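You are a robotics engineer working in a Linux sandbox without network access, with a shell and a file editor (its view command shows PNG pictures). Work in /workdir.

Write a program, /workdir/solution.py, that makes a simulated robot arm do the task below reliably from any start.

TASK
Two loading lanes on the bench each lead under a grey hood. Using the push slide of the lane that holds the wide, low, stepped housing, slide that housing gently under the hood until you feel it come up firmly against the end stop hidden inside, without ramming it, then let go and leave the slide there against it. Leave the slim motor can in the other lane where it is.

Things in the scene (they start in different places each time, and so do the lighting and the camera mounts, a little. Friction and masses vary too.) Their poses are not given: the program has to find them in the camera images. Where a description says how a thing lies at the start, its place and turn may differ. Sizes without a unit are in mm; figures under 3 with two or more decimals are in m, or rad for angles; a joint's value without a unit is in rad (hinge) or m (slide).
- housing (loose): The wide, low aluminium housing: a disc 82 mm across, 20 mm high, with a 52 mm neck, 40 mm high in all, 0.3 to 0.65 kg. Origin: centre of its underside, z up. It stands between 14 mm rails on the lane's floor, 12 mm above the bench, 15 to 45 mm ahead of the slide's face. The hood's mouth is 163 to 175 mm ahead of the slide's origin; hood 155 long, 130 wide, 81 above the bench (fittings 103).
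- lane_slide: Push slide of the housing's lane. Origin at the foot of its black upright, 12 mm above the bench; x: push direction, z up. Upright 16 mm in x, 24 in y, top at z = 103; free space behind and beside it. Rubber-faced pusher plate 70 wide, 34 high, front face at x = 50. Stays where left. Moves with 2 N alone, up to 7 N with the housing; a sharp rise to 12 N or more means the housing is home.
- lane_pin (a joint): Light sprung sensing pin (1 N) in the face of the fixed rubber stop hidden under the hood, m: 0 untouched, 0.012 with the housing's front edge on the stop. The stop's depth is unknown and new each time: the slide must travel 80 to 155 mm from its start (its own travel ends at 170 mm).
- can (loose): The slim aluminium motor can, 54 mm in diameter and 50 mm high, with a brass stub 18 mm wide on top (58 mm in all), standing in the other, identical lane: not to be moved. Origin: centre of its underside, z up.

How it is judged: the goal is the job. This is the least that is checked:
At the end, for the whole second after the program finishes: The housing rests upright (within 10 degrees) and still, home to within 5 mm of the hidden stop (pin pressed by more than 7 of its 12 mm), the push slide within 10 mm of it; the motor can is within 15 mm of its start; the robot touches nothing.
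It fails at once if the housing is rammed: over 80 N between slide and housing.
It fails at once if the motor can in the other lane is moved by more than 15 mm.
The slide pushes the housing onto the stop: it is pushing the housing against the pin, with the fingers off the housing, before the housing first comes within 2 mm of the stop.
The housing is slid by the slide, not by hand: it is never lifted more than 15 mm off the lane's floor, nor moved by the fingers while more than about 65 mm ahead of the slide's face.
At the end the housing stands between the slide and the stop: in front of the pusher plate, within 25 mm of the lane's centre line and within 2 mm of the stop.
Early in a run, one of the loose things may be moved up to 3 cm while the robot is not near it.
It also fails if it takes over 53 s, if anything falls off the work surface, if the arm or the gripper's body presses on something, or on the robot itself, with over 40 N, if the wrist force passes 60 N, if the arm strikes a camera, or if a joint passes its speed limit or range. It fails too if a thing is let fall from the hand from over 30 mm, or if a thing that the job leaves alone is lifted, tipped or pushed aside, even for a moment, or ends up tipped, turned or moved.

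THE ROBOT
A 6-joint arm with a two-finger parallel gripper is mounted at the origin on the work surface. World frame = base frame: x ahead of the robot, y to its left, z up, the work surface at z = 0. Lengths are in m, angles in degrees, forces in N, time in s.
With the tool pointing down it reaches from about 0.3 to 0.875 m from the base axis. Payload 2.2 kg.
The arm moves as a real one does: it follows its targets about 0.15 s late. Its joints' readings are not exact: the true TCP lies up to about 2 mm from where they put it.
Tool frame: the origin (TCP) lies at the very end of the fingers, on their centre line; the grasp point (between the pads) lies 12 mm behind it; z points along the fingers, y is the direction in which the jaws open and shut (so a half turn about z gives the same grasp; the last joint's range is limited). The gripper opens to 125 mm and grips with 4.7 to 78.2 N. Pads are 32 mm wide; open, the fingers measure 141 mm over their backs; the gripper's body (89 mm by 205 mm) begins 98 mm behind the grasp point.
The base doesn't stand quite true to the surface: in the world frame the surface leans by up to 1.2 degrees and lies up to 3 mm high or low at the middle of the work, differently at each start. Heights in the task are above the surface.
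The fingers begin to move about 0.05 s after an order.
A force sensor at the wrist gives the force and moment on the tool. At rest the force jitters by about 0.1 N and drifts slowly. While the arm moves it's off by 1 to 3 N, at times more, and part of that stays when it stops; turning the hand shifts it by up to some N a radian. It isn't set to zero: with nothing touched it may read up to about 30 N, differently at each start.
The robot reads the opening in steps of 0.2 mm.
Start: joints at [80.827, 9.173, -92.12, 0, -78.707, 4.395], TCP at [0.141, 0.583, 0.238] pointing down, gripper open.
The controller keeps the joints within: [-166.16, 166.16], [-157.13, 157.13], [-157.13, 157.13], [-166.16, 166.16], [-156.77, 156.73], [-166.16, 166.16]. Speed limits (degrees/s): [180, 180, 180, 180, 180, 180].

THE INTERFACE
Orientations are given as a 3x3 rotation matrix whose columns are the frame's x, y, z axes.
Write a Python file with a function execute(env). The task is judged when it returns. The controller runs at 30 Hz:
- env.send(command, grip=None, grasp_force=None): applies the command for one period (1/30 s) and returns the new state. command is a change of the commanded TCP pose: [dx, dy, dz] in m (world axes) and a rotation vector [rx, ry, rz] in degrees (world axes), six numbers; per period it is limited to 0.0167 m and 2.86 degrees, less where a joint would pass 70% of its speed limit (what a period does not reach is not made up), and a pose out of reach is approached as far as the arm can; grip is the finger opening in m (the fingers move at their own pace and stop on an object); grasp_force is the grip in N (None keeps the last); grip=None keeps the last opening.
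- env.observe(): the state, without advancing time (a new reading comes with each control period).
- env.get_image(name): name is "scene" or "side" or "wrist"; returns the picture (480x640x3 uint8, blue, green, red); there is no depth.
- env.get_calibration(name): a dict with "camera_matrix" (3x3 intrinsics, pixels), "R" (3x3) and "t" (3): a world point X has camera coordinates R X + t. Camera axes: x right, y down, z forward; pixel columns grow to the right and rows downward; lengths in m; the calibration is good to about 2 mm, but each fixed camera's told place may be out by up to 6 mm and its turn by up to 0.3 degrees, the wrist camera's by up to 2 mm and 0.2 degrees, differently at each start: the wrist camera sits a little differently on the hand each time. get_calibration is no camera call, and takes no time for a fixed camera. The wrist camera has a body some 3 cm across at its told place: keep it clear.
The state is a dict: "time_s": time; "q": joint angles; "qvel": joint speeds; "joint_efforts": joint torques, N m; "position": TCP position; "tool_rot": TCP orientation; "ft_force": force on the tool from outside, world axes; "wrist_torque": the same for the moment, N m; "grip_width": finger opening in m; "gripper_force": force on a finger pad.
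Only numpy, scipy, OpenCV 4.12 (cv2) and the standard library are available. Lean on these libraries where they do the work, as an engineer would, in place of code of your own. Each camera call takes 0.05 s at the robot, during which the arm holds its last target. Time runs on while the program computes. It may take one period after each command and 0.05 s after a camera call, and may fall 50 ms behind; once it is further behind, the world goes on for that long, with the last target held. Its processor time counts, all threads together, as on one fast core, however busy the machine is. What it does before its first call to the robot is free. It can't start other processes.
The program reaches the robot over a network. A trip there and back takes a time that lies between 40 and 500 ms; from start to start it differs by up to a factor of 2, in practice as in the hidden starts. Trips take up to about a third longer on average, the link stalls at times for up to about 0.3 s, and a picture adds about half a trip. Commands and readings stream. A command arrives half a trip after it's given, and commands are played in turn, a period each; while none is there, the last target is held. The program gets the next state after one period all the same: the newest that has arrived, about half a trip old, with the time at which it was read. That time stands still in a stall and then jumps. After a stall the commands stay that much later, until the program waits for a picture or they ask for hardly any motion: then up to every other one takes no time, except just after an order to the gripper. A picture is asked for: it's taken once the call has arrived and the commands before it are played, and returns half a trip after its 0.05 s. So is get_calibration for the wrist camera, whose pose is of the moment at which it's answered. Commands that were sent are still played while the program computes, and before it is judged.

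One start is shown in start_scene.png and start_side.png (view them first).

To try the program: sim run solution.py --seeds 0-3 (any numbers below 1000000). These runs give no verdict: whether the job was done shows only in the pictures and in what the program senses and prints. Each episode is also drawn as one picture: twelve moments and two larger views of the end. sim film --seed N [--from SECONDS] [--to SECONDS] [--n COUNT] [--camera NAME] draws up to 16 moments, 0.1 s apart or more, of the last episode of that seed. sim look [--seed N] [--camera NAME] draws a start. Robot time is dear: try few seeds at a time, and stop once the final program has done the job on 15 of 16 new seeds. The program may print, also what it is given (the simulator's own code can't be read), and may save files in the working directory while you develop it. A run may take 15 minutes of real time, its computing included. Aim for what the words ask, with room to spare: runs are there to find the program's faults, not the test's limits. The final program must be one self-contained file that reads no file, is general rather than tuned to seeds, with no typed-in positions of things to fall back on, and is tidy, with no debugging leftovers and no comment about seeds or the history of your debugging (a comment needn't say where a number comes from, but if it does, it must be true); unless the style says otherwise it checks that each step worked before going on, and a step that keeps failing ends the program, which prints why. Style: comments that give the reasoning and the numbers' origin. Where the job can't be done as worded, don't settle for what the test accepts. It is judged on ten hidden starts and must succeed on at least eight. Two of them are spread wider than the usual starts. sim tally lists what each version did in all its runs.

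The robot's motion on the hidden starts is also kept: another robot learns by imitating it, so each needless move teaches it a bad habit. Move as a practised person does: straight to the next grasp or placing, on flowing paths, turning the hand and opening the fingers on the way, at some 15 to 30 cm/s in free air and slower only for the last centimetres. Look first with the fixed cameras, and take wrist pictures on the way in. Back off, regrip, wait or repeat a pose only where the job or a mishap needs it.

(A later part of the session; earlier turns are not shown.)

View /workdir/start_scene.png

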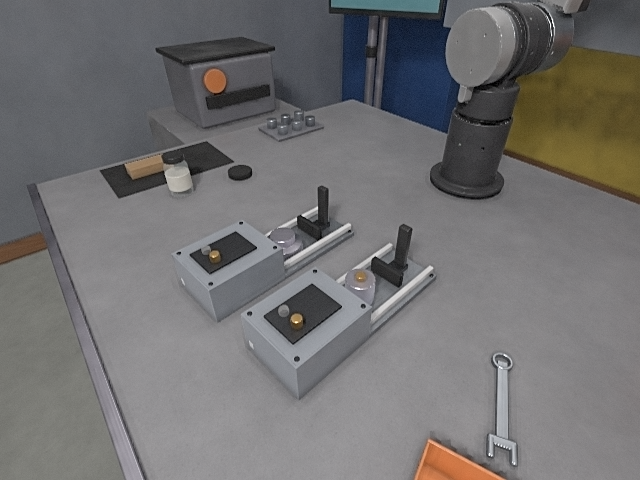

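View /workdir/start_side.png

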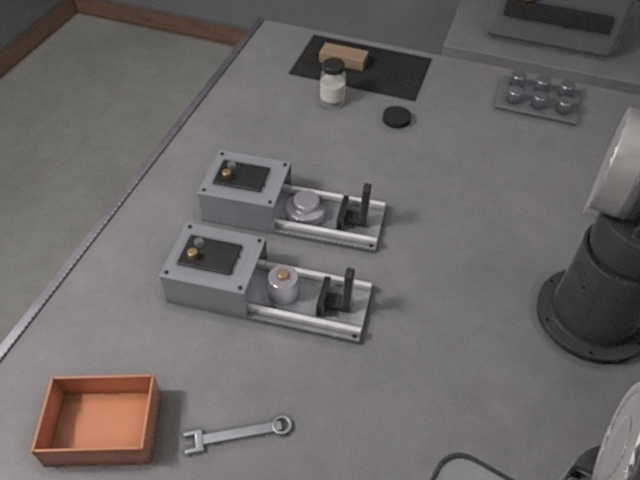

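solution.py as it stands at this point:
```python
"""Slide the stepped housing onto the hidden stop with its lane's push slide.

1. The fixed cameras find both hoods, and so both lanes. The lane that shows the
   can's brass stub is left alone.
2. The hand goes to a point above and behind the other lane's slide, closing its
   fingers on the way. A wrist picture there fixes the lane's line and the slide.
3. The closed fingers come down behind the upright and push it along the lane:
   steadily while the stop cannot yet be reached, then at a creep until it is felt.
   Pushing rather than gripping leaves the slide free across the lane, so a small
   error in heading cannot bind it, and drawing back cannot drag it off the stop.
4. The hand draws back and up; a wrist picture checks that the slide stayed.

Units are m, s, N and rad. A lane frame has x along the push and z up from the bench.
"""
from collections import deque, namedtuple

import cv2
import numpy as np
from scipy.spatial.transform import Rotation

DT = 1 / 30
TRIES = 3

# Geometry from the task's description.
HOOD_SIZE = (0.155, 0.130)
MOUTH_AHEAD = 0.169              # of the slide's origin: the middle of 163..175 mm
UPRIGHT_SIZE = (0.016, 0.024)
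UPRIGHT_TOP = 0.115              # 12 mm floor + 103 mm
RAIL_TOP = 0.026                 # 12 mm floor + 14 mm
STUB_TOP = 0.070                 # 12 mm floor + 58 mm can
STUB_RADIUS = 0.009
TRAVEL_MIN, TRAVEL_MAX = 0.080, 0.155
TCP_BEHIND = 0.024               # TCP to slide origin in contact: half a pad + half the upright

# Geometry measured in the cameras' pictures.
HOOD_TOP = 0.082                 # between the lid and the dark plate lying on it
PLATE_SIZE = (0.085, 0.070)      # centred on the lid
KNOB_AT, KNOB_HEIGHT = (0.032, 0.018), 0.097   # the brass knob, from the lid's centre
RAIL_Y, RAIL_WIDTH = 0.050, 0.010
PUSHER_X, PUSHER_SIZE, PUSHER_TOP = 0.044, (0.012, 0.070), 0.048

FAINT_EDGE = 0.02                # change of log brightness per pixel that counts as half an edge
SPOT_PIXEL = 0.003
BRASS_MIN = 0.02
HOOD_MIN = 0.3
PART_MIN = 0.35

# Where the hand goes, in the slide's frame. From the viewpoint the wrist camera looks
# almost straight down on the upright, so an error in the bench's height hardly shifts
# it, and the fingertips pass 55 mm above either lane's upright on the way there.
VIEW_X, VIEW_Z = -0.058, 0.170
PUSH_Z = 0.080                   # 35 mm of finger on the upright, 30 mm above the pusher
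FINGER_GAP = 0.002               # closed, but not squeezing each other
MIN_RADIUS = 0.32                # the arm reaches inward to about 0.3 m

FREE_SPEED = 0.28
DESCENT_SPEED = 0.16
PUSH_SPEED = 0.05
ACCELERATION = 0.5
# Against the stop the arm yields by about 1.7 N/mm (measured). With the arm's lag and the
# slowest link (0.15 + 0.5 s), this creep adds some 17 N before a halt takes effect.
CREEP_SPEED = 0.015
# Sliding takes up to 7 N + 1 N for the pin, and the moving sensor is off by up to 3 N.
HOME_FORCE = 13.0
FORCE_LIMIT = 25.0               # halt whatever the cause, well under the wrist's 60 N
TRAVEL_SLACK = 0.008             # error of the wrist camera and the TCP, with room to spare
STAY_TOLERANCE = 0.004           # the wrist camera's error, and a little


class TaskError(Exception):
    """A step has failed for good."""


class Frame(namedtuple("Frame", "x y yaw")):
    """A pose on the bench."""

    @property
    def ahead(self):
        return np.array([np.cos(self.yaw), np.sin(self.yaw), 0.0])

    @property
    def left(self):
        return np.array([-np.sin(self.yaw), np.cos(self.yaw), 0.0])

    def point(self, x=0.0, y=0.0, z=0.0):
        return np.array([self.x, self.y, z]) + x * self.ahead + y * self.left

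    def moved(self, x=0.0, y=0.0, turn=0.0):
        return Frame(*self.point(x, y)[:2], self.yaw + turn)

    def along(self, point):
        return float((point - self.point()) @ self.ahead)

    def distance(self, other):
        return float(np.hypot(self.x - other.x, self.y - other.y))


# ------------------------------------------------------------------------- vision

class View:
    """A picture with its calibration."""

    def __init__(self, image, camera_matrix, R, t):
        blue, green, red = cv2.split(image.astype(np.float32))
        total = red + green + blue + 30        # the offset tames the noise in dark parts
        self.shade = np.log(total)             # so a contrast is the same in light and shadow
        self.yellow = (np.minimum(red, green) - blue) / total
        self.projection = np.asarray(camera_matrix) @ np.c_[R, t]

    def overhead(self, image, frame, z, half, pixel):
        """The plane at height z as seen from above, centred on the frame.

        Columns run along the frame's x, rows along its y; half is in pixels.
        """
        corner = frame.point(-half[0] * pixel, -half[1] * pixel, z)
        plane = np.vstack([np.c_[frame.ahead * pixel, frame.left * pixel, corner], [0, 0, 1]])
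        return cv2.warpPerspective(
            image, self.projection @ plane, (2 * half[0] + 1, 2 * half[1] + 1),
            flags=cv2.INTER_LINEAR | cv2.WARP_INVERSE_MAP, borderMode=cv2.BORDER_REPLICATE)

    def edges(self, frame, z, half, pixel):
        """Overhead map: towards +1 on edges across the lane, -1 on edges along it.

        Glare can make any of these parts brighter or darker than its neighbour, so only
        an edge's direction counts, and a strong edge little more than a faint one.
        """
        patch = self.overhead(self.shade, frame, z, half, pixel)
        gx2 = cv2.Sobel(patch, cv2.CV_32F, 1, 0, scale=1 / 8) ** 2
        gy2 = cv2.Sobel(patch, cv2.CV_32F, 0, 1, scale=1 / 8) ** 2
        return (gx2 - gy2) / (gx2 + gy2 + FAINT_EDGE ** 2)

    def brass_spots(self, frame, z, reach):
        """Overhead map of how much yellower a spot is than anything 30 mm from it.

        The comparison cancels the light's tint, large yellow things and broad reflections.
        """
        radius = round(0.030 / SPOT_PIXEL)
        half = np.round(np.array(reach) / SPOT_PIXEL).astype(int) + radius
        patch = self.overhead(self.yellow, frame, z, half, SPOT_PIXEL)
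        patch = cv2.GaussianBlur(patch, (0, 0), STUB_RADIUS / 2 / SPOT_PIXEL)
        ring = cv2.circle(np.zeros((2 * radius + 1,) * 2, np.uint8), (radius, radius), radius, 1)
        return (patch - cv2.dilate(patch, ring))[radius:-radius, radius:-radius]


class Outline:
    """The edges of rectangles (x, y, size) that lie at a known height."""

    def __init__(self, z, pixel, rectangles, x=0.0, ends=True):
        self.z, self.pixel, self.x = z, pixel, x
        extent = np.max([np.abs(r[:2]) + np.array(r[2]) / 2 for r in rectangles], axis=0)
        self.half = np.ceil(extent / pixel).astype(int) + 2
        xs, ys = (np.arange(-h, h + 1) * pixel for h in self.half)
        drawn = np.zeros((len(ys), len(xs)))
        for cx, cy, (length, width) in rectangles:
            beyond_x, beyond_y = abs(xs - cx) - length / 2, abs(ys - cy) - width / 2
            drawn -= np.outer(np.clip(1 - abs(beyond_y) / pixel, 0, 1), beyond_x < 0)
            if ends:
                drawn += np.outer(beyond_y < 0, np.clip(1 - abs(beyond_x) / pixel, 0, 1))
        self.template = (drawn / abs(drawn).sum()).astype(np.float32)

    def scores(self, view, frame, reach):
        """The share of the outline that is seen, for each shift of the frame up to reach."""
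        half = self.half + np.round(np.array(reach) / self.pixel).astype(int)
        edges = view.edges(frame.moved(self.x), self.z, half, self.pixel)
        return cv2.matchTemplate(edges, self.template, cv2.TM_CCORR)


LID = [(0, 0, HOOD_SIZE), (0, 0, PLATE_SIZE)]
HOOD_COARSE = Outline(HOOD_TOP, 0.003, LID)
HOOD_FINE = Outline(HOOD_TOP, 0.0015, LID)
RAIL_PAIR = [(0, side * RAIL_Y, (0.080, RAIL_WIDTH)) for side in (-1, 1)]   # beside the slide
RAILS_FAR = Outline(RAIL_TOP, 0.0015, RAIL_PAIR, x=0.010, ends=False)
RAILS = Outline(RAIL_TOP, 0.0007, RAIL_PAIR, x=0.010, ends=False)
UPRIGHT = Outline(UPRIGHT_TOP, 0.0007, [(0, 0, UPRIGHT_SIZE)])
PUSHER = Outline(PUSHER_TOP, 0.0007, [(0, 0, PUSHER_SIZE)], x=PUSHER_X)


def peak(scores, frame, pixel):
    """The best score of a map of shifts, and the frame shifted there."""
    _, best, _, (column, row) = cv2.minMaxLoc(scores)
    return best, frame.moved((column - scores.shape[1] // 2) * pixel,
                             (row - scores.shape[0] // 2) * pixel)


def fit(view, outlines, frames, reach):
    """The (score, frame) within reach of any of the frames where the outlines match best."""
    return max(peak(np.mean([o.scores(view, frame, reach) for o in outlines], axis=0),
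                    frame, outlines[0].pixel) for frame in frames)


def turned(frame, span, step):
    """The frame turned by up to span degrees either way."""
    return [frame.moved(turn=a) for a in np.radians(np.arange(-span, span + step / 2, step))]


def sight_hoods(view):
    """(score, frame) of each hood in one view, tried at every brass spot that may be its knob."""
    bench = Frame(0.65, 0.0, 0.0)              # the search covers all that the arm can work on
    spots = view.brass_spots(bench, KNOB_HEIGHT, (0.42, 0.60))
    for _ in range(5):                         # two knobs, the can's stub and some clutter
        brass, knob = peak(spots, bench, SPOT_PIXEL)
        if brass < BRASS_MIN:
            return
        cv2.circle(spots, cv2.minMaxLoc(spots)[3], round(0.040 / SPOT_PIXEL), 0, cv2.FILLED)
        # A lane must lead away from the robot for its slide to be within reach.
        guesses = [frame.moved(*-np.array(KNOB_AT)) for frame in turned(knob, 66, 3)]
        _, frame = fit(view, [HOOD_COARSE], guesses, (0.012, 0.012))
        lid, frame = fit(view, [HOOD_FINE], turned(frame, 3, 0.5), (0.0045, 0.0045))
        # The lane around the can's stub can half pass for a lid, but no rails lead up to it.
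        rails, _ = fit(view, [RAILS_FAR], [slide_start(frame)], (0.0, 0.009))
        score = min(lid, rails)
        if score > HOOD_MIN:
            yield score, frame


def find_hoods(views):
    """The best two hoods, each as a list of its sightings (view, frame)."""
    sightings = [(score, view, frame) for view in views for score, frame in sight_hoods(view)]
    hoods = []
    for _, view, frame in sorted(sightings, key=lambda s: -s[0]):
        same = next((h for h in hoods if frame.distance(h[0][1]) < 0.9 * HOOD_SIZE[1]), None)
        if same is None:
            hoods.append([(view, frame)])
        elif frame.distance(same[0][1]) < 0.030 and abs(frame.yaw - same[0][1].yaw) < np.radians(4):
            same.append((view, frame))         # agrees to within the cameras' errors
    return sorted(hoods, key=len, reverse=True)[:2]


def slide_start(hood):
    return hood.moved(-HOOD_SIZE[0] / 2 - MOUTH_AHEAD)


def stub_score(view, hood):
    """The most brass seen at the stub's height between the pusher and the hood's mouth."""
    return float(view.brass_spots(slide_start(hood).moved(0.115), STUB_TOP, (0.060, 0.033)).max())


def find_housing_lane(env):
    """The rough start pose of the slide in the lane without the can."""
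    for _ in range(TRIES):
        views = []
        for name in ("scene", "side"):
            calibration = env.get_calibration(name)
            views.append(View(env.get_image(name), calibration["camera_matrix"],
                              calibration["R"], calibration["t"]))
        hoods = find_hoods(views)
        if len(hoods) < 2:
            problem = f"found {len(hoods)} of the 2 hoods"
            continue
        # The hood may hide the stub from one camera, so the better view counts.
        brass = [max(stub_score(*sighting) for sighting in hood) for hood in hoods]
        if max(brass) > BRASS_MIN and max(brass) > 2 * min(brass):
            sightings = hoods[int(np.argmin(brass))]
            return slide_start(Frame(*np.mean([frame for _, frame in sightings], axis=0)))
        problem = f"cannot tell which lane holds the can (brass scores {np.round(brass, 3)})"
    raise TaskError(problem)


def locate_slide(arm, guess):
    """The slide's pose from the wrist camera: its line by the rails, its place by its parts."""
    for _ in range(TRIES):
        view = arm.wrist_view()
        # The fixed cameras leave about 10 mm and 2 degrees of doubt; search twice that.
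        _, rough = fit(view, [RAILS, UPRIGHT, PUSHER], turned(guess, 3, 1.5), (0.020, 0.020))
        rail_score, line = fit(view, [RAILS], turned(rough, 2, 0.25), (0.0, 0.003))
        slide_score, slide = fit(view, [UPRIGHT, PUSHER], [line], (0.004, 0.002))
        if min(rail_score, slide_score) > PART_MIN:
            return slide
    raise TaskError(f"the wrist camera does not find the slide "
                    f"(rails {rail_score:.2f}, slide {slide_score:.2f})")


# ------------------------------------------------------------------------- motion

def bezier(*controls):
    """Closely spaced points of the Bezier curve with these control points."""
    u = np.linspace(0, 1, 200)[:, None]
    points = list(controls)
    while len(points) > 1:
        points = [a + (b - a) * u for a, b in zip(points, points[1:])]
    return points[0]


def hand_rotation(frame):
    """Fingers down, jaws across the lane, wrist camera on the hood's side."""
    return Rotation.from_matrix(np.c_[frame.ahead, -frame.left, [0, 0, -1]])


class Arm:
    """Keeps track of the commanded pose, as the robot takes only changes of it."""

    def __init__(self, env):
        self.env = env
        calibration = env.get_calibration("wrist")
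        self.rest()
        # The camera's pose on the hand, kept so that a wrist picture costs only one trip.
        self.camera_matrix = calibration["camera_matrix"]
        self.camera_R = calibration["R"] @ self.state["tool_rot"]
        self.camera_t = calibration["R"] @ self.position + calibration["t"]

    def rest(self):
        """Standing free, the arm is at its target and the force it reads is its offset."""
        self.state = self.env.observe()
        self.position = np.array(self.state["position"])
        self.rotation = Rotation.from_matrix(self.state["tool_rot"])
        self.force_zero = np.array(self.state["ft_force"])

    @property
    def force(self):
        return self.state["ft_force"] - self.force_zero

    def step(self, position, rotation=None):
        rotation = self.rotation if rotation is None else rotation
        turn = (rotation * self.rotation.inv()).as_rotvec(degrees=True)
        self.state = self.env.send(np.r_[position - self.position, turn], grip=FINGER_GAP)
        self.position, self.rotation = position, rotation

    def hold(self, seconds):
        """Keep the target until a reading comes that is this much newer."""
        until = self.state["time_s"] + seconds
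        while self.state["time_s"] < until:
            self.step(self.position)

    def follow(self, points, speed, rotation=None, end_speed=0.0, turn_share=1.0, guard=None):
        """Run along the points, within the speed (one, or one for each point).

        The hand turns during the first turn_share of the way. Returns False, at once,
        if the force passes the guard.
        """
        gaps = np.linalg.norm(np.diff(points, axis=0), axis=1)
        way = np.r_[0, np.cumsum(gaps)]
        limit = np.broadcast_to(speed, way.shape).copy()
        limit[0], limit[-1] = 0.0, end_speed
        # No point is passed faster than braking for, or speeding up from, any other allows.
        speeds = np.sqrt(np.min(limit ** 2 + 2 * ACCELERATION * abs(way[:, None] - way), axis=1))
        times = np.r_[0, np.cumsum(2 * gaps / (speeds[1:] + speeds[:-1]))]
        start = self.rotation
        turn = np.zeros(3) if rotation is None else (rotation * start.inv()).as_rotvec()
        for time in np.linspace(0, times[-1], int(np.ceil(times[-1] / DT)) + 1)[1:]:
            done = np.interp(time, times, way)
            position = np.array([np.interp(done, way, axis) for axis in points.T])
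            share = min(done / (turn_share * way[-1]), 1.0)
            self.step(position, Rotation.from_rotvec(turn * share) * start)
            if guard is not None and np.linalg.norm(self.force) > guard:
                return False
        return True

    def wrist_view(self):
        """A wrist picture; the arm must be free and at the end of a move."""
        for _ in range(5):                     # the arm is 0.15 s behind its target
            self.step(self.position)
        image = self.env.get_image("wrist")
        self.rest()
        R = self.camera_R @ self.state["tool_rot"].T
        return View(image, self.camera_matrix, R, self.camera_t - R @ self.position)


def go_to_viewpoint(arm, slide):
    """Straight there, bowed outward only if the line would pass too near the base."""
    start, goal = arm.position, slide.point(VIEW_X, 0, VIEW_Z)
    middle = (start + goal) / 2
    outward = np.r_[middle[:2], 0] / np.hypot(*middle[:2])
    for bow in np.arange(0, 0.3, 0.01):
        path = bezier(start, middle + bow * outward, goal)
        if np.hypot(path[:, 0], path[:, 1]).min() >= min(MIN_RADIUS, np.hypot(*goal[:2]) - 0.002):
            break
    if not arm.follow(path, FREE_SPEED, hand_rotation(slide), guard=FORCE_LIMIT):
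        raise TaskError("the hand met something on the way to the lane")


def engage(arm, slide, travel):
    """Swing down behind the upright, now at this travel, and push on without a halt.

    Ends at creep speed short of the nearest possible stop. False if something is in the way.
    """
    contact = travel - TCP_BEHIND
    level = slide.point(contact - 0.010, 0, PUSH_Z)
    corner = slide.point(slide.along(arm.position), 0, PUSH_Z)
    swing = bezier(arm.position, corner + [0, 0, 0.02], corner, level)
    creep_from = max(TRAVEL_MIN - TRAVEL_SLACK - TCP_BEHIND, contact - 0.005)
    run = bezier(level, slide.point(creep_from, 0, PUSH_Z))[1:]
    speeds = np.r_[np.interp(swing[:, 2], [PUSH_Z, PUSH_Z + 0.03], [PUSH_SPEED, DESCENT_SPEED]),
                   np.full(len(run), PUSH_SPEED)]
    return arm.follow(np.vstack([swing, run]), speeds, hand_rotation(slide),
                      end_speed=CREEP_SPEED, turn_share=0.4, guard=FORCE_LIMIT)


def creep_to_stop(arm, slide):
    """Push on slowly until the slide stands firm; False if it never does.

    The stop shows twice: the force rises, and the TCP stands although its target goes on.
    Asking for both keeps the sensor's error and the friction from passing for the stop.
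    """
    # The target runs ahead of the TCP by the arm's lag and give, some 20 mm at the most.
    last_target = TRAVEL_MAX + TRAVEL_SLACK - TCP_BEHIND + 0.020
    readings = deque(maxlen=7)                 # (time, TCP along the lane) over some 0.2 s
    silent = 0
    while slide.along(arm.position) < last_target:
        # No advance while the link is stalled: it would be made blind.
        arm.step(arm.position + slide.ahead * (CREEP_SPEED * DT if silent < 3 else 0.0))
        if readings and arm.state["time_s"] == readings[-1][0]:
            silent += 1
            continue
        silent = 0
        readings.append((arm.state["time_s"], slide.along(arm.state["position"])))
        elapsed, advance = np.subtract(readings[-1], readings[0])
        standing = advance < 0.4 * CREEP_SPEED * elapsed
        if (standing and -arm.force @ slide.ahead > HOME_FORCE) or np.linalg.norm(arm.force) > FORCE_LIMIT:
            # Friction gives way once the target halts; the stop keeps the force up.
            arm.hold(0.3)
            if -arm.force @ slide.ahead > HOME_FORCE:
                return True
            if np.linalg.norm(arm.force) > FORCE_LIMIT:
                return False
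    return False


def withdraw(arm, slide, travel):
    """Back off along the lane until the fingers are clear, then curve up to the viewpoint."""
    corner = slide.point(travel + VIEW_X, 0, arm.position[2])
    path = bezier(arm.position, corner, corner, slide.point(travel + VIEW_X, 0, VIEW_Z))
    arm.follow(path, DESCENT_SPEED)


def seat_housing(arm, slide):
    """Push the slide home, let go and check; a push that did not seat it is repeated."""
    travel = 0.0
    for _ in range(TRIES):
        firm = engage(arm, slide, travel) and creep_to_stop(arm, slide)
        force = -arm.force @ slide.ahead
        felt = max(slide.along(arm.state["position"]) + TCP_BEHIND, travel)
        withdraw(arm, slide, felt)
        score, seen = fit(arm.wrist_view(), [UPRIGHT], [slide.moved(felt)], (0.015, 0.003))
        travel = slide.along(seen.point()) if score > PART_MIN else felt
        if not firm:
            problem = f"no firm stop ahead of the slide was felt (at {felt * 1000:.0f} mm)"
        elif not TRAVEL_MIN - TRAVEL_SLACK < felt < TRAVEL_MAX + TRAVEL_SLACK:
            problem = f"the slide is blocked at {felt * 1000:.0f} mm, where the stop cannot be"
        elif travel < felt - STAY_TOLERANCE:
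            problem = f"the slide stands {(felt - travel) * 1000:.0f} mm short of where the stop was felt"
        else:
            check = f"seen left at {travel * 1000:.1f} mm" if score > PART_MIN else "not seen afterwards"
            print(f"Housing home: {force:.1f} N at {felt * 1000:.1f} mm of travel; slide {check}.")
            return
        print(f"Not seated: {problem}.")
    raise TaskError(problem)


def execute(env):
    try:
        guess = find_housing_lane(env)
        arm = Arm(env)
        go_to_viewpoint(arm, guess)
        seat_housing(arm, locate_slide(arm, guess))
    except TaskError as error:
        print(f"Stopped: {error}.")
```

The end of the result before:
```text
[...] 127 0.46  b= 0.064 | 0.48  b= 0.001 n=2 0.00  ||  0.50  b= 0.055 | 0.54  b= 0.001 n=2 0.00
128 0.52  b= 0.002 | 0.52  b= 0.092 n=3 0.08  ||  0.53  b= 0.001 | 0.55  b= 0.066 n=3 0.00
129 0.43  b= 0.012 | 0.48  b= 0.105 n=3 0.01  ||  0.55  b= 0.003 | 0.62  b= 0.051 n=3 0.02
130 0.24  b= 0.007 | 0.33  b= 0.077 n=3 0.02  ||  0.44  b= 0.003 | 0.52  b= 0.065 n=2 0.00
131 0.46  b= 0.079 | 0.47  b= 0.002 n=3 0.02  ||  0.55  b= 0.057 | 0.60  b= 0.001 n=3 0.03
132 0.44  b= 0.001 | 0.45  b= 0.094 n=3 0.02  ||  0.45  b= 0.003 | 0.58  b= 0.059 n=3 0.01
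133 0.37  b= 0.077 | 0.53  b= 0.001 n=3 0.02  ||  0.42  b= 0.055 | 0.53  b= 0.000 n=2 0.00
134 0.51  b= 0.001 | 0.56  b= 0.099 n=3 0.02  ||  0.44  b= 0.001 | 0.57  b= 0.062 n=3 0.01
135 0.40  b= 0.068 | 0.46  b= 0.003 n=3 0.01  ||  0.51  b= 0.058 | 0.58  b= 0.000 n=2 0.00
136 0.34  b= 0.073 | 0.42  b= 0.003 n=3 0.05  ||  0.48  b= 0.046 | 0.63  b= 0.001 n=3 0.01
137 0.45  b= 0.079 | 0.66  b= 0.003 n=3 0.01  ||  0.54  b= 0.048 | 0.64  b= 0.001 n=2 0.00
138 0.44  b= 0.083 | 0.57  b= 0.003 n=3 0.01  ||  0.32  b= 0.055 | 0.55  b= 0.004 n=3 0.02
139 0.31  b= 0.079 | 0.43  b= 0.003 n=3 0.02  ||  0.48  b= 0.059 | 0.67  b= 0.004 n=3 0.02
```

```bash
cd /workdir; sed -i 's/^HOOD_MIN = 0.3/HOOD_MIN = 0.2/' solution.py
cat > wrap.txt <<'E'

_execute=execute
_fit=fit
def execute(env):
    import pickle,time
    global fit
    log=[];pics=[];fits=[]
    def fit(view,outlines,frames,reach):
        r=_fit(view,outlines,frames,reach)
        if outlines[0].pixel<.001: fits.append((round(r[0],2),round(r[1].x,4),round(r[1].y,4),round(float(np.degrees(r[1].yaw)),2)))
        return r
    class W:
        def __getattr__(s,k): return getattr(env,k)
        def send(s,c,**k):
            st=env.send(c,**k);log.append((np.array(c),st));return st
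        def get_image(s,n):
            im=env.get_image(n);pics.append((n,im,env.get_calibration(n) if n!="wrist" else None,env.observe(),len(log)));return im
    _execute(W())
    print([tuple(map(float,f)) for f in fits])
    name=f"/workdir/data/r_{time.time():.3f}.pkl";print(name)
    pickle.dump((log,pics),open(name,"wb"))
E
cat solution.py wrap.txt > dev.py; sim run dev.py --seeds 102,111,119
```

```text
seed 102: ran (12.78 s, 0.18 s of it while the program computed)
  peaks (forces smoothed over 0.04 s; joint_speed as a share of its limit): {'wrist_N': 30.36, 'joint_speed': 0.18}
  printed:
    Housing home: 23.0 N at 108.3 mm of travel; slide seen left at 108.3 mm.
    [(0.78, 0.4404, 0.2394, -4.5), (0.94, 0.4404, 0.2401, -5.25), (0.68, 0.4404, 0.2394, -5.25), (0.6, 0.5483, 0.2309, -5.25)]
    /workdir/data/r_1799215316.124.pkl
seed 111: ran (13.01 s, 0.18 s of it while the program computed)
  peaks (forces smoothed over 0.04 s; joint_speed as a share of its limit): {'wrist_N': 37.22, 'joint_speed': 0.19}
  printed:
    Housing home: 23.9 N at 102.3 mm of travel; slide seen left at 100.9 mm.
    [(0.77, 0.3876, 0.201, 3.25), (0.97, 0.3876, 0.2003, 3.5), (0.67, 0.3876, 0.201, 3.5), (0.66, 0.4882, 0.2093, 3.5)]
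    /workdir/data/r_1799215315.991.pkl
seed 119: ran (15.56 s, 0.17 s of it while the program computed)
  peaks (forces smoothed over 0.04 s; joint_speed as a share of its limit): {'wrist_N': 28.04, 'joint_speed': 0.21}
  printed:
    Housing home: 21.4 N at 151.7 mm of travel; slide seen left at 148.2 mm.
    [(0.79, 0.4518, 0.1362, -8.5), (0.94, 0.4518, 0.1362, -8.75), (0.72, 0.4518, 0.1362, -8.75), (0.64, 0.5986, 0.1158, -8.75)]
    /workdir/data/r_1799215320.217.pkl
seed 102 drawn, picture: /workdir/pics/film_6_102.png
seed 111 drawn, picture: /workdir/pics/film_6_111.png
seed 119 drawn, picture: /workdir/pics/film_6_119.png
3 run
```

```bash
cd /workdir; cat > an.py <<'E'
import pickle,glob,cv2,numpy as np,sys
fs=sorted(glob.glob("data/r_*"))[-int(sys.argv[1]):]
ims=[]
for k,f in enumerate(fs):
    log,pics=pickle.load(open(f,"rb"))
    w=[p for p in pics if p[0]=="wrist"];ims.append(np.vstack([p[1] for p in w[:2]]))
    i0=w[0][4];s0=w[0][3];d=log[-1][1]["tool_rot"][:,0];l=np.array([-d[1],d[0],0]);M=np.array([d,l,[0,0,1]])
    print(f,[round(p[3]["time_s"],2) for p in pics])
    P=np.cumsum([c[:3] for c,_ in log[i0:]],0)
    if str(k) in sys.argv[2:]:
      for j in range(0,len(P),3):
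        s=log[i0+j][1]
        print(round(s["time_s"],2),np.round(M@P[j]*1e3,1),np.round(M@(s["position"]-s0["position"])*1e3,1),np.round(M@(s["ft_force"]-s0["ft_force"]),1))
    F=np.array([s["ft_force"]-log[0][1]["ft_force"] for _,s in log[:i0]]);print("transit max F",np.linalg.norm(F,axis=1).max())
cv2.imwrite("m1.png",np.hstack(ims))
E
python3 an.py 3 0 2
```

View /workdir/m1.png

View /workdir/pics/film_6_119.png

```text
data/r_1799215315.991.pkl [0.33, 0.77, 3.93, 11.57]
3.97 [-0.  -0.  -0.6] [-0.  -0.  -0.1] [-0.1 -0.1 -0.2]
4.07 [-0.  -0.3 -4.4] [-0.1 -0.2 -0.3] [-0.3  0.1 -0.1]
4.17 [ -0.   -1.  -13.5] [-0.  -0.3 -0.4] [-0.1  0.4 -0.1]
4.27 [ -0.1  -2.1 -27.5] [ 0.1 -0.4 -0.4] [-0.4  0.2 -0.1]
4.34 [  0.1  -3.2 -43.5] [ 0.6 -0.2 -0.7] [-0.5 -0.3  0.7]
4.46 [  0.5  -4.3 -59.4] [ 1.1 -0.5 -5.2] [0.3 1.3 0.4]
4.56 [  1.9  -5.2 -74.9] [  0.9  -1.8 -14.1] [0.1 1.3 0.8]
4.66 [  4.3  -5.8 -86.4] [ -0.9  -3.2 -22. ] [-1.  -0.6 -0.2]
4.76 [  8.1  -6.1 -93.8] [  1.8  -2.  -28.8] [0.8 1.8 1.4]
4.87 [ 13.   -6.2 -97.8] [  0.8  -3.6 -45. ] [-1.5 -0.   1.1]
4.96 [ 18.1  -6.2 -99.3] [  0.8  -4.9 -59.7] [-0.1 -1.3 -0.3]
5.06 [ 23.1  -6.2 -99.7] [  1.8  -6.1 -74.7] [ 0.2 -0.4  0.2]
5.17 [ 28.1  -6.2 -99.7] [  4.2  -6.9 -87. ] [-0.7 -0.  -0.4]
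5.26 [ 33.1  -6.1 -99.7] [  7.8  -7.2 -93.7] [0.5 0.1 0.1]
5.35 [ 38.1  -6.1 -99.7] [ 10.8  -8.  -98.5] [-0.8 -0.9 -0.9]
5.47 [ 43.1  -6.1 -99.7] [ 18.1  -7.1 -99.7] [-0.3  0.3 -0.4]
5.57 [ 48.1  -6.1 -99.7] [ 23.5  -6.7 -99.9] [-0.   0.1  0.2]
5.66 [ 53.1  -6.1 -99.7] [ 28.3  -6.6 -99.8] [ 0.8 -0.4  0.4]
5.76 [ 58.1  -6.1 -99.7] [ 33.2  -6.6 -99.9] [ 0.  -0.1  0.3]
5.87 [ 63.   -6.1 -99.7] [  37.6   -6.7 -100.1] [-3.   1.2  2.1]
5.96 [ 68.   -6.1 -99.7] [  42.4   -6.6 -100.2] [-2.6 -0.4  1.5]
6.06 [ 73.   -6.1 -99.7] [  47.5   -6.6 -100.2] [-2.5 -0.6  2.3]
6.16 [ 78.   -6.  -99.7] [  52.7   -6.6 -100.2] [-1.8 -0.   2.7]
6.27 [ 83.   -6.  -99.7] [  58.1   -6.5 -100.2] [-2.8 -0.3  1.9]
6.37 [ 88.   -6.  -99.7] [  63.2   -6.5 -100.2] [-2.4 -0.1  2.1]
6.47 [ 93.   -6.  -99.7] [  68.    -6.5 -100.2] [-3.6  0.2  2.7]
6.57 [ 98.   -6.  -99.7] [  73.2   -6.5 -100.2] [-2.2  0.3  1.8]
6.67 [103.   -6.  -99.7] [  78.2   -6.5 -100.2] [-2.5  1.1  1.3]
6.77 [105.6  -6.  -99.7] [  83.3   -6.4 -100.2] [-2.5  0.8  1.9]
6.87 [107.1  -6.  -99.7] [  88.3   -6.4 -100.2] [-2.6  1.   1.9]
6.96 [108.6  -6.  -99.7] [  92.9   -6.4 -100.2] [-2.6  1.6  2.2]
7.06 [110.1  -6.  -99.7] [  97.9   -6.3 -100.2] [-2.5  1.1  1. ]
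7.16 [111.6  -6.  -99.7] [ 102.7   -6.3 -100.3] [-2.3  1.2  1.1]
7.26 [113.1  -6.  -99.7] [ 105.4   -6.3 -100.3] [-2.7  1.5  1. ]
7.36 [114.6  -6.  -99.7] [ 107.1   -6.3 -100.2] [-2.7  1.4  0.4]
7.47 [116.1  -6.  -99.7] [ 108.7   -6.3 -100.3] [-3.2  1.3  0.8]
7.56 [117.6  -6.  -99.7] [ 110.2   -6.3 -100.2] [-2.7  1.6 -0.7]
7.67 [119.1  -6.  -99.7] [ 111.9   -6.3 -100.2] [-3.1  1.6 -0.3]
7.77 [120.6  -5.9 -99.7] [ 113.5   -6.3 -100.3] [-3.1  1.6 -0.3]
7.86 [122.1  -5.9 -99.7] [ 114.9   -6.3 -100.3] [-2.5  1.8 -0.5]
7.96 [123.6  -5.9 -99.7] [ 116.3   -6.3 -100.2] [-2.8  1.4 -0.9]
8.06 [125.1  -5.9 -99.7] [ 117.7   -6.3 -100.2] [-3.   1.9 -1.8]
8.17 [126.6  -5.9 -99.7] [ 119.3   -6.3 -100.2] [-2.9  1.9 -1.3]
8.26 [128.1  -5.9 -99.7] [ 120.7   -6.4 -100.1] [-2.4  2.1 -1.1]
8.37 [129.6  -5.9 -99.7] [ 122.3   -6.4 -100.1] [-2.7  2.  -1.4]
8.46 [131.1  -5.9 -99.7] [ 123.7   -6.5 -100.1] [-2.7  2.  -1.4]
8.55 [132.6  -5.9 -99.7] [ 124.9   -6.4 -100.1] [-3.1  2.3 -1. ]
8.66 [134.1  -5.9 -99.7] [ 126.5   -6.4 -100.1] [-3.2  2.1 -1. ]
8.77 [135.6  -5.9 -99.7] [ 128.3   -6.4 -100.1] [-3.3  2.1 -0.9]
8.87 [137.1  -5.9 -99.7] [ 129.6   -6.4 -100.1] [-3.7  2.  -0.9]
8.96 [138.6  -5.9 -99.7] [ 131.    -6.4 -100.1] [-4.1  2.4 -0.9]
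9.06 [140.1  -5.9 -99.7] [ 132.5   -6.4 -100.1] [-3.7  2.4 -0.4]
9.17 [141.6  -5.9 -99.7] [ 134.2   -6.4 -100.2] [-4.   2.5 -0.8]
9.27 [143.1  -5.9 -99.7] [ 135.5   -6.4 -100.1] [-5.3  2.6  0.1]
9.36 [144.6  -5.9 -99.7] [ 135.5   -6.4 -100.1] [-8.2  3.8  2.9]
9.46 [146.1  -5.9 -99.7] [ 135.5   -6.5 -100.1] [-11.6   4.8   5.8]
9.56 [147.6  -5.9 -99.7] [ 135.5   -6.5 -100. ] [-14.6   4.9   8.8]
9.66 [147.6  -5.9 -99.7] [ 135.5   -6.5 -100. ] [-17.7   5.3  11.8]
9.76 [147.6  -5.9 -99.7] [ 135.4   -6.6 -100. ] [-20.7   5.7  14.9]
9.87 [147.6  -5.9 -99.7] [135.4  -6.6 -99.9] [-23.8   6.2  18.3]
9.96 [145.1  -5.9 -99.7] [135.3  -6.6 -99.9] [-26.6   6.2  20.7]
10.06 [137.7  -5.9 -99.7] [135.3  -6.6 -99.8] [-28.7   6.4  22.8]
10.16 [125.4  -5.9 -99. ] [135.3  -6.7 -99.9] [-29.2   6.2  23.3]
10.27 [110.9  -6.  -93.5] [135.3  -6.6 -99.8] [-28.9   6.3  22. ]
10.37 [104.2  -6.  -79.4] [135.4  -6.6 -99.9] [-21.1   7.7  14. ]
10.47 [102.4  -6.  -63.6] [ 135.4   -6.5 -100. ] [-4.4  5.3 -2. ]
10.56 [101.8  -6.  -47.7] [130.6  -8.4 -97.5] [ 2.  -0.9  1.8]
10.67 [101.7  -6.  -31.9] [115.8  -8.6 -91.3] [-1.2 -1.3 -1.1]
10.77 [101.7  -6.  -19.6] [109.5  -8.1 -78.1] [-0.8 -0.8 -0.8]
10.86 [101.7  -6.  -12.2] [105.9  -8.3 -65. ] [-0.4 -0.7  0.5]
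10.96 [101.7  -6.   -9.7] [104.1  -8.5 -50. ] [-0.9 -0.7 -0.8]
11.06 [101.7  -6.   -9.7] [104.4  -8.2 -34.4] [ 0.1 -0.5 -0.6]
transit max F 4.128083204495239
data/r_1799215316.124.pkl [0.24, 0.6, 3.6, 11.38]
transit max F 3.4554277060176704
data/r_1799215320.217.pkl [0.21, 0.49, 3.69, 14.18]
3.73 [-0.  -0.  -0.6] [ 0.1  0.  -0. ] [-0.3 -0.3 -0.2]
3.83 [-0.  -0.3 -4.4] [ 0.1 -0.  -0.1] [-0.3 -0.5 -0.2]
3.92 [ -0.   -0.8 -13.5] [ 0.3 -0.1 -0.2] [-0.2 -0.6 -0.4]
4.03 [  0.   -1.6 -27.5] [ 1.1  0.3 -0.6] [ 0.1 -0.3  0.5]
4.12 [  0.2  -2.4 -43.4] [ 2.7  0.7 -4.1] [ 0.3 -0.5  0.9]
4.22 [  0.8  -3.2 -59.3] [  2.   -0.6 -14.4] [ 0.3 -0.2  0.2]
4.33 [  2.2  -3.8 -73.8] [  1.3  -1.9 -28.9] [-0.4 -1.7  0.9]
4.42 [  4.8  -4.1 -83.9] [  0.9  -3.1 -44.8] [-1.3 -1.7 -0.4]
4.52 [  8.7  -4.3 -90.2] [  1.5  -3.8 -59.2] [-0.1  0.4 -0.3]
4.62 [ 13.5  -4.3 -93.2] [  2.5  -4.8 -74.3] [0.7 0.4 0. ]
4.72 [ 18.5  -4.3 -94.1] [  5.2  -5.1 -84. ] [ 0.6 -0.2 -1.1]
4.83 [ 23.5  -4.3 -94.2] [  8.3  -5.7 -90.8] [-0.3 -0.9  0. ]
4.92 [ 28.5  -4.3 -94.2] [ 12.9  -5.8 -93.9] [-0.5 -0.6 -1.4]
5.03 [ 33.5  -4.3 -94.2] [ 19.1  -5.  -94.2] [ 0.1 -0.4 -0.6]
5.12 [ 38.5  -4.3 -94.2] [ 24.4  -4.8 -94.1] [-1.   0.1 -0.5]
5.22 [ 43.4  -4.3 -94.2] [ 29.4  -4.7 -94.2] [ 0.1 -0.9 -0.7]
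5.32 [ 48.4  -4.3 -94.2] [ 33.   -4.7 -94.3] [-3.2  0.1  2.2]
5.42 [ 53.4  -4.3 -94.2] [ 38.4  -4.7 -94.3] [-2.4 -0.7  1.6]
5.53 [ 58.4  -4.3 -94.2] [ 43.6  -4.6 -94.3] [-2.2 -0.3  2.3]
5.62 [ 63.3  -4.3 -94.2] [ 48.8  -4.5 -94.3] [-2.4 -0.   3.4]
5.72 [ 68.3  -4.2 -94.2] [ 53.4  -4.5 -94.4] [-2.5 -0.1  2.1]
5.83 [ 73.3  -4.2 -94.2] [ 58.8  -4.4 -94.4] [-2.3 -0.3  1.6]
5.92 [ 78.3  -4.2 -94.2] [ 63.9  -4.4 -94.4] [-2.2  0.4  1.9]
6.03 [ 83.3  -4.2 -94.2] [ 68.6  -4.3 -94.4] [-3.3  0.6  2.8]
6.12 [ 88.2  -4.2 -94.2] [ 73.7  -4.3 -94.4] [-3.9  0.6  3.3]
6.22 [ 93.2  -4.2 -94.2] [ 78.5  -4.2 -94.4] [-3.4  0.7  3.8]
6.33 [ 98.2  -4.2 -94.2] [ 84.2  -4.1 -94.4] [-3.9  1.5  3.3]
6.42 [102.   -4.2 -94.2] [ 89.4  -4.1 -94.4] [-3.1  0.7  3.3]
6.53 [103.5  -4.2 -94.2] [ 94.3  -4.1 -94.4] [-3.3  1.6  2.6]
6.62 [105.   -4.2 -94.2] [ 98.7  -4.3 -94.7] [-2.7  2.5  1.9]
6.72 [106.5  -4.2 -94.2] [102.   -4.4 -94.8] [-2.9  2.2  1.7]
6.83 [108.   -4.2 -94.2] [103.5  -4.5 -94.8] [-3.6  2.7  1.1]
6.92 [109.5  -4.2 -94.2] [105.   -4.5 -94.7] [-3.5  2.2  0.3]
7.03 [111.   -4.2 -94.2] [106.4  -4.5 -94.7] [-3.5  2.3 -0.6]
7.12 [112.5  -4.2 -94.2] [108.1  -4.5 -94.7] [-3.3  3.  -0.6]
7.22 [114.   -4.2 -94.2] [109.6  -4.7 -94.7] [-3.3  2.  -0.8]
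7.33 [115.5  -4.2 -94.2] [111.2  -4.7 -94.6] [-3.4  2.5 -1.5]
7.42 [117.   -4.2 -94.2] [112.7  -4.7 -94.6] [-3.4  2.1 -1.6]
7.52 [118.5  -4.2 -94.2] [114.1  -4.7 -94.6] [-3.7  2.5 -1.5]
7.62 [120.   -4.2 -94.2] [115.8  -4.7 -94.6] [-3.5  2.1 -1.9]
7.72 [121.5  -4.2 -94.2] [117.3  -4.7 -94.5] [-3.8  2.4 -2.1]
7.82 [123.   -4.2 -94.2] [118.7  -4.7 -94.6] [-3.5  2.1 -2.3]
7.92 [124.5  -4.2 -94.2] [120.3  -4.7 -94.5] [-3.4  1.9 -2.4]
8.02 [126.   -4.2 -94.2] [121.7  -4.7 -94.5] [-3.5  2.1 -2. ]
8.12 [127.5  -4.2 -94.2] [123.4  -4.7 -94.4] [-3.7  1.9 -2.1]
8.22 [129.   -4.2 -94.2] [124.9  -4.7 -94.4] [-3.6  2.1 -2.7]
8.32 [130.5  -4.2 -94.2] [126.4  -4.7 -94.4] [-3.5  2.1 -2.4]
8.43 [132.   -4.2 -94.2] [127.9  -4.6 -94.4] [-3.7  1.9 -2.6]
8.53 [133.5  -4.1 -94.2] [129.4  -4.7 -94.4] [-3.8  2.2 -2.6]
8.62 [135.   -4.1 -94.2] [130.9  -4.6 -94.4] [-3.7  1.4 -2.5]
8.72 [136.5  -4.1 -94.2] [132.3  -4.6 -94.4] [-3.3  1.8 -2.9]
8.82 [138.   -4.1 -94.2] [134.   -4.6 -94.4] [-3.6  2.1 -2.6]
8.93 [139.5  -4.1 -94.2] [135.5  -4.6 -94.4] [-3.4  1.6 -2.5]
9.03 [141.   -4.1 -94.2] [137.   -4.5 -94.4] [-3.5  2.2 -2.8]
9.12 [142.5  -4.1 -94.2] [138.5  -4.5 -94.4] [-3.2  2.1 -2.8]
9.22 [144.   -4.1 -94.2] [139.9  -4.5 -94.4] [-3.4  1.9 -2.5]
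9.32 [145.5  -4.1 -94.2] [141.5  -4.5 -94.4] [-3.2  2.  -2.2]
9.43 [147.   -4.1 -94.2] [143.   -4.5 -94.3] [-3.6  1.8 -2.8]
9.53 [148.5  -4.1 -94.2] [144.5  -4.5 -94.4] [-3.5  2.1 -2.8]
9.62 [150.   -4.1 -94.2] [146.   -4.4 -94.3] [-3.4  2.5 -2.5]
9.72 [151.5  -4.1 -94.2] [147.4  -4.4 -94.4] [-3.3  2.7 -2.6]
9.82 [153.   -4.1 -94.2] [149.1  -4.5 -94.3] [-3.7  1.5 -2. ]
9.92 [154.5  -4.1 -94.2] [150.5  -4.5 -94.2] [-3.2  2.  -1.7]
10.03 [156.   -4.1 -94.2] [152.1  -4.5 -94.2] [-3.4  2.1 -1.9]
10.12 [157.5  -4.1 -94.2] [153.6  -4.5 -94.2] [-3.5  2.3 -1.2]
10.22 [159.   -4.1 -94.2] [155.2  -4.5 -94.2] [-3.9  2.6 -1.2]
10.32 [160.5  -4.1 -94.2] [156.5  -4.5 -94.3] [-3.5  2.3 -1.4]
10.43 [162.   -4.1 -94.2] [158.2  -4.4 -94.2] [-3.5  2.2 -0.9]
10.53 [163.5  -4.1 -94.2] [159.6  -4.4 -94.2] [-3.6  2.6 -0.9]
10.62 [165.   -4.1 -94.2] [161.1  -4.4 -94.2] [-3.7  2.7 -0.7]
10.72 [166.5  -4.1 -94.2] [162.7  -4.4 -94.2] [-3.1  2.8 -0.5]
10.82 [168.   -4.1 -94.2] [164.   -4.4 -94.2] [-3.2  2.9 -0.3]
10.92 [169.5  -4.1 -94.2] [165.5  -4.3 -94.2] [-3.4  2.9 -0.1]
11.03 [171.   -4.1 -94.2] [167.2  -4.3 -94.2] [-3.   3.   0.1]
11.12 [172.5  -4.1 -94.2] [168.6  -4.5 -94.2] [-3.   2.8  0.6]
11.22 [174.   -4.1 -94.2] [169.9  -4.7 -94.3] [-4.   2.6  0.8]
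11.32 [175.5  -4.1 -94.2] [171.5  -4.6 -94.3] [-3.5  2.1  0.9]
11.43 [177.   -4.1 -94.2] [173.   -4.6 -94.2] [-4.   2.6  1.4]
11.52 [178.5  -4.1 -94.2] [174.4  -4.6 -94.2] [-4.5  2.3  1.9]
11.62 [180.   -4.1 -94.2] [176.   -4.6 -94.2] [-4.5  2.7  1.5]
11.72 [181.5  -4.1 -94.2] [177.6  -4.5 -94.2] [-4.6  2.6  2.5]
11.82 [183.   -4.1 -94.2] [179.   -4.5 -94.2] [-3.7  2.8  2.3]
11.92 [184.5  -4.1 -94.2] [180.4  -4.5 -94.2] [-4.4  2.4  2.4]
12.02 [186.   -4.1 -94.2] [181.4  -4.5 -94.2] [-6.3  3.1  4.3]
12.12 [187.5  -4.1 -94.2] [181.5  -4.6 -94.2] [-9.2  3.9  6.2]
12.22 [189.   -4.1 -94.2] [181.5  -4.6 -94.2] [-12.1   4.1   9. ]
12.32 [190.   -4.1 -94.2] [181.6  -4.6 -94.1] [-14.8   4.3  11.3]
12.42 [190.   -4.1 -94.2] [181.6  -4.6 -94.1] [-17.2   4.3  13.5]
12.53 [190.   -4.1 -94.2] [181.6  -4.7 -94.1] [-20.2   4.5  16.3]
12.62 [190.   -4.1 -94.2] [181.6  -4.7 -94. ] [-21.3   4.2  17.1]
12.72 [187.6  -4.1 -94.2] [181.7  -4.7 -94. ] [-21.5   4.3  17.4]
12.82 [180.4  -4.1 -94.1] [181.6  -4.7 -94. ] [-21.6   4.1  17.4]
12.93 [168.6  -4.1 -93.4] [181.7  -4.7 -94. ] [-21.4   4.2  16.9]
13.03 [155.2  -4.1 -86.6] [181.7  -4.6 -94.1] [-13.6   6.3   9.7]
13.12 [149.9  -4.1 -72.1] [181.2  -5.5 -94. ] [ 1.7  0.5 -0.6]
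13.22 [148.4  -4.1 -56.6] [170.4  -7.3 -92.1] [ 0.2 -0.1 -2.7]
13.32 [147.9  -4.1 -41. ] [158.3  -7.  -84.5] [-1.  -1.9 -0.6]
13.43 [147.8  -4.1 -25.6] [153.6  -5.9 -70.1] [-0.5  1.2  0.5]
13.53 [147.8  -4.1 -13.7] [150.   -5.8 -55.9] [-0.6 -0.2 -0.7]
13.62 [147.8  -4.1  -6.6] [149.   -5.4 -42. ] [-1.5 -0.9 -1. ]
13.72 [147.8  -4.1  -4.2] [149.4  -4.8 -25.5] [-0.9 -0.2  1.2]
13.82 [147.8  -4.1  -4.2] [149.4  -4.5 -14.1] [0.5 0.5 1.3]
transit max F 5.617891455287942
```

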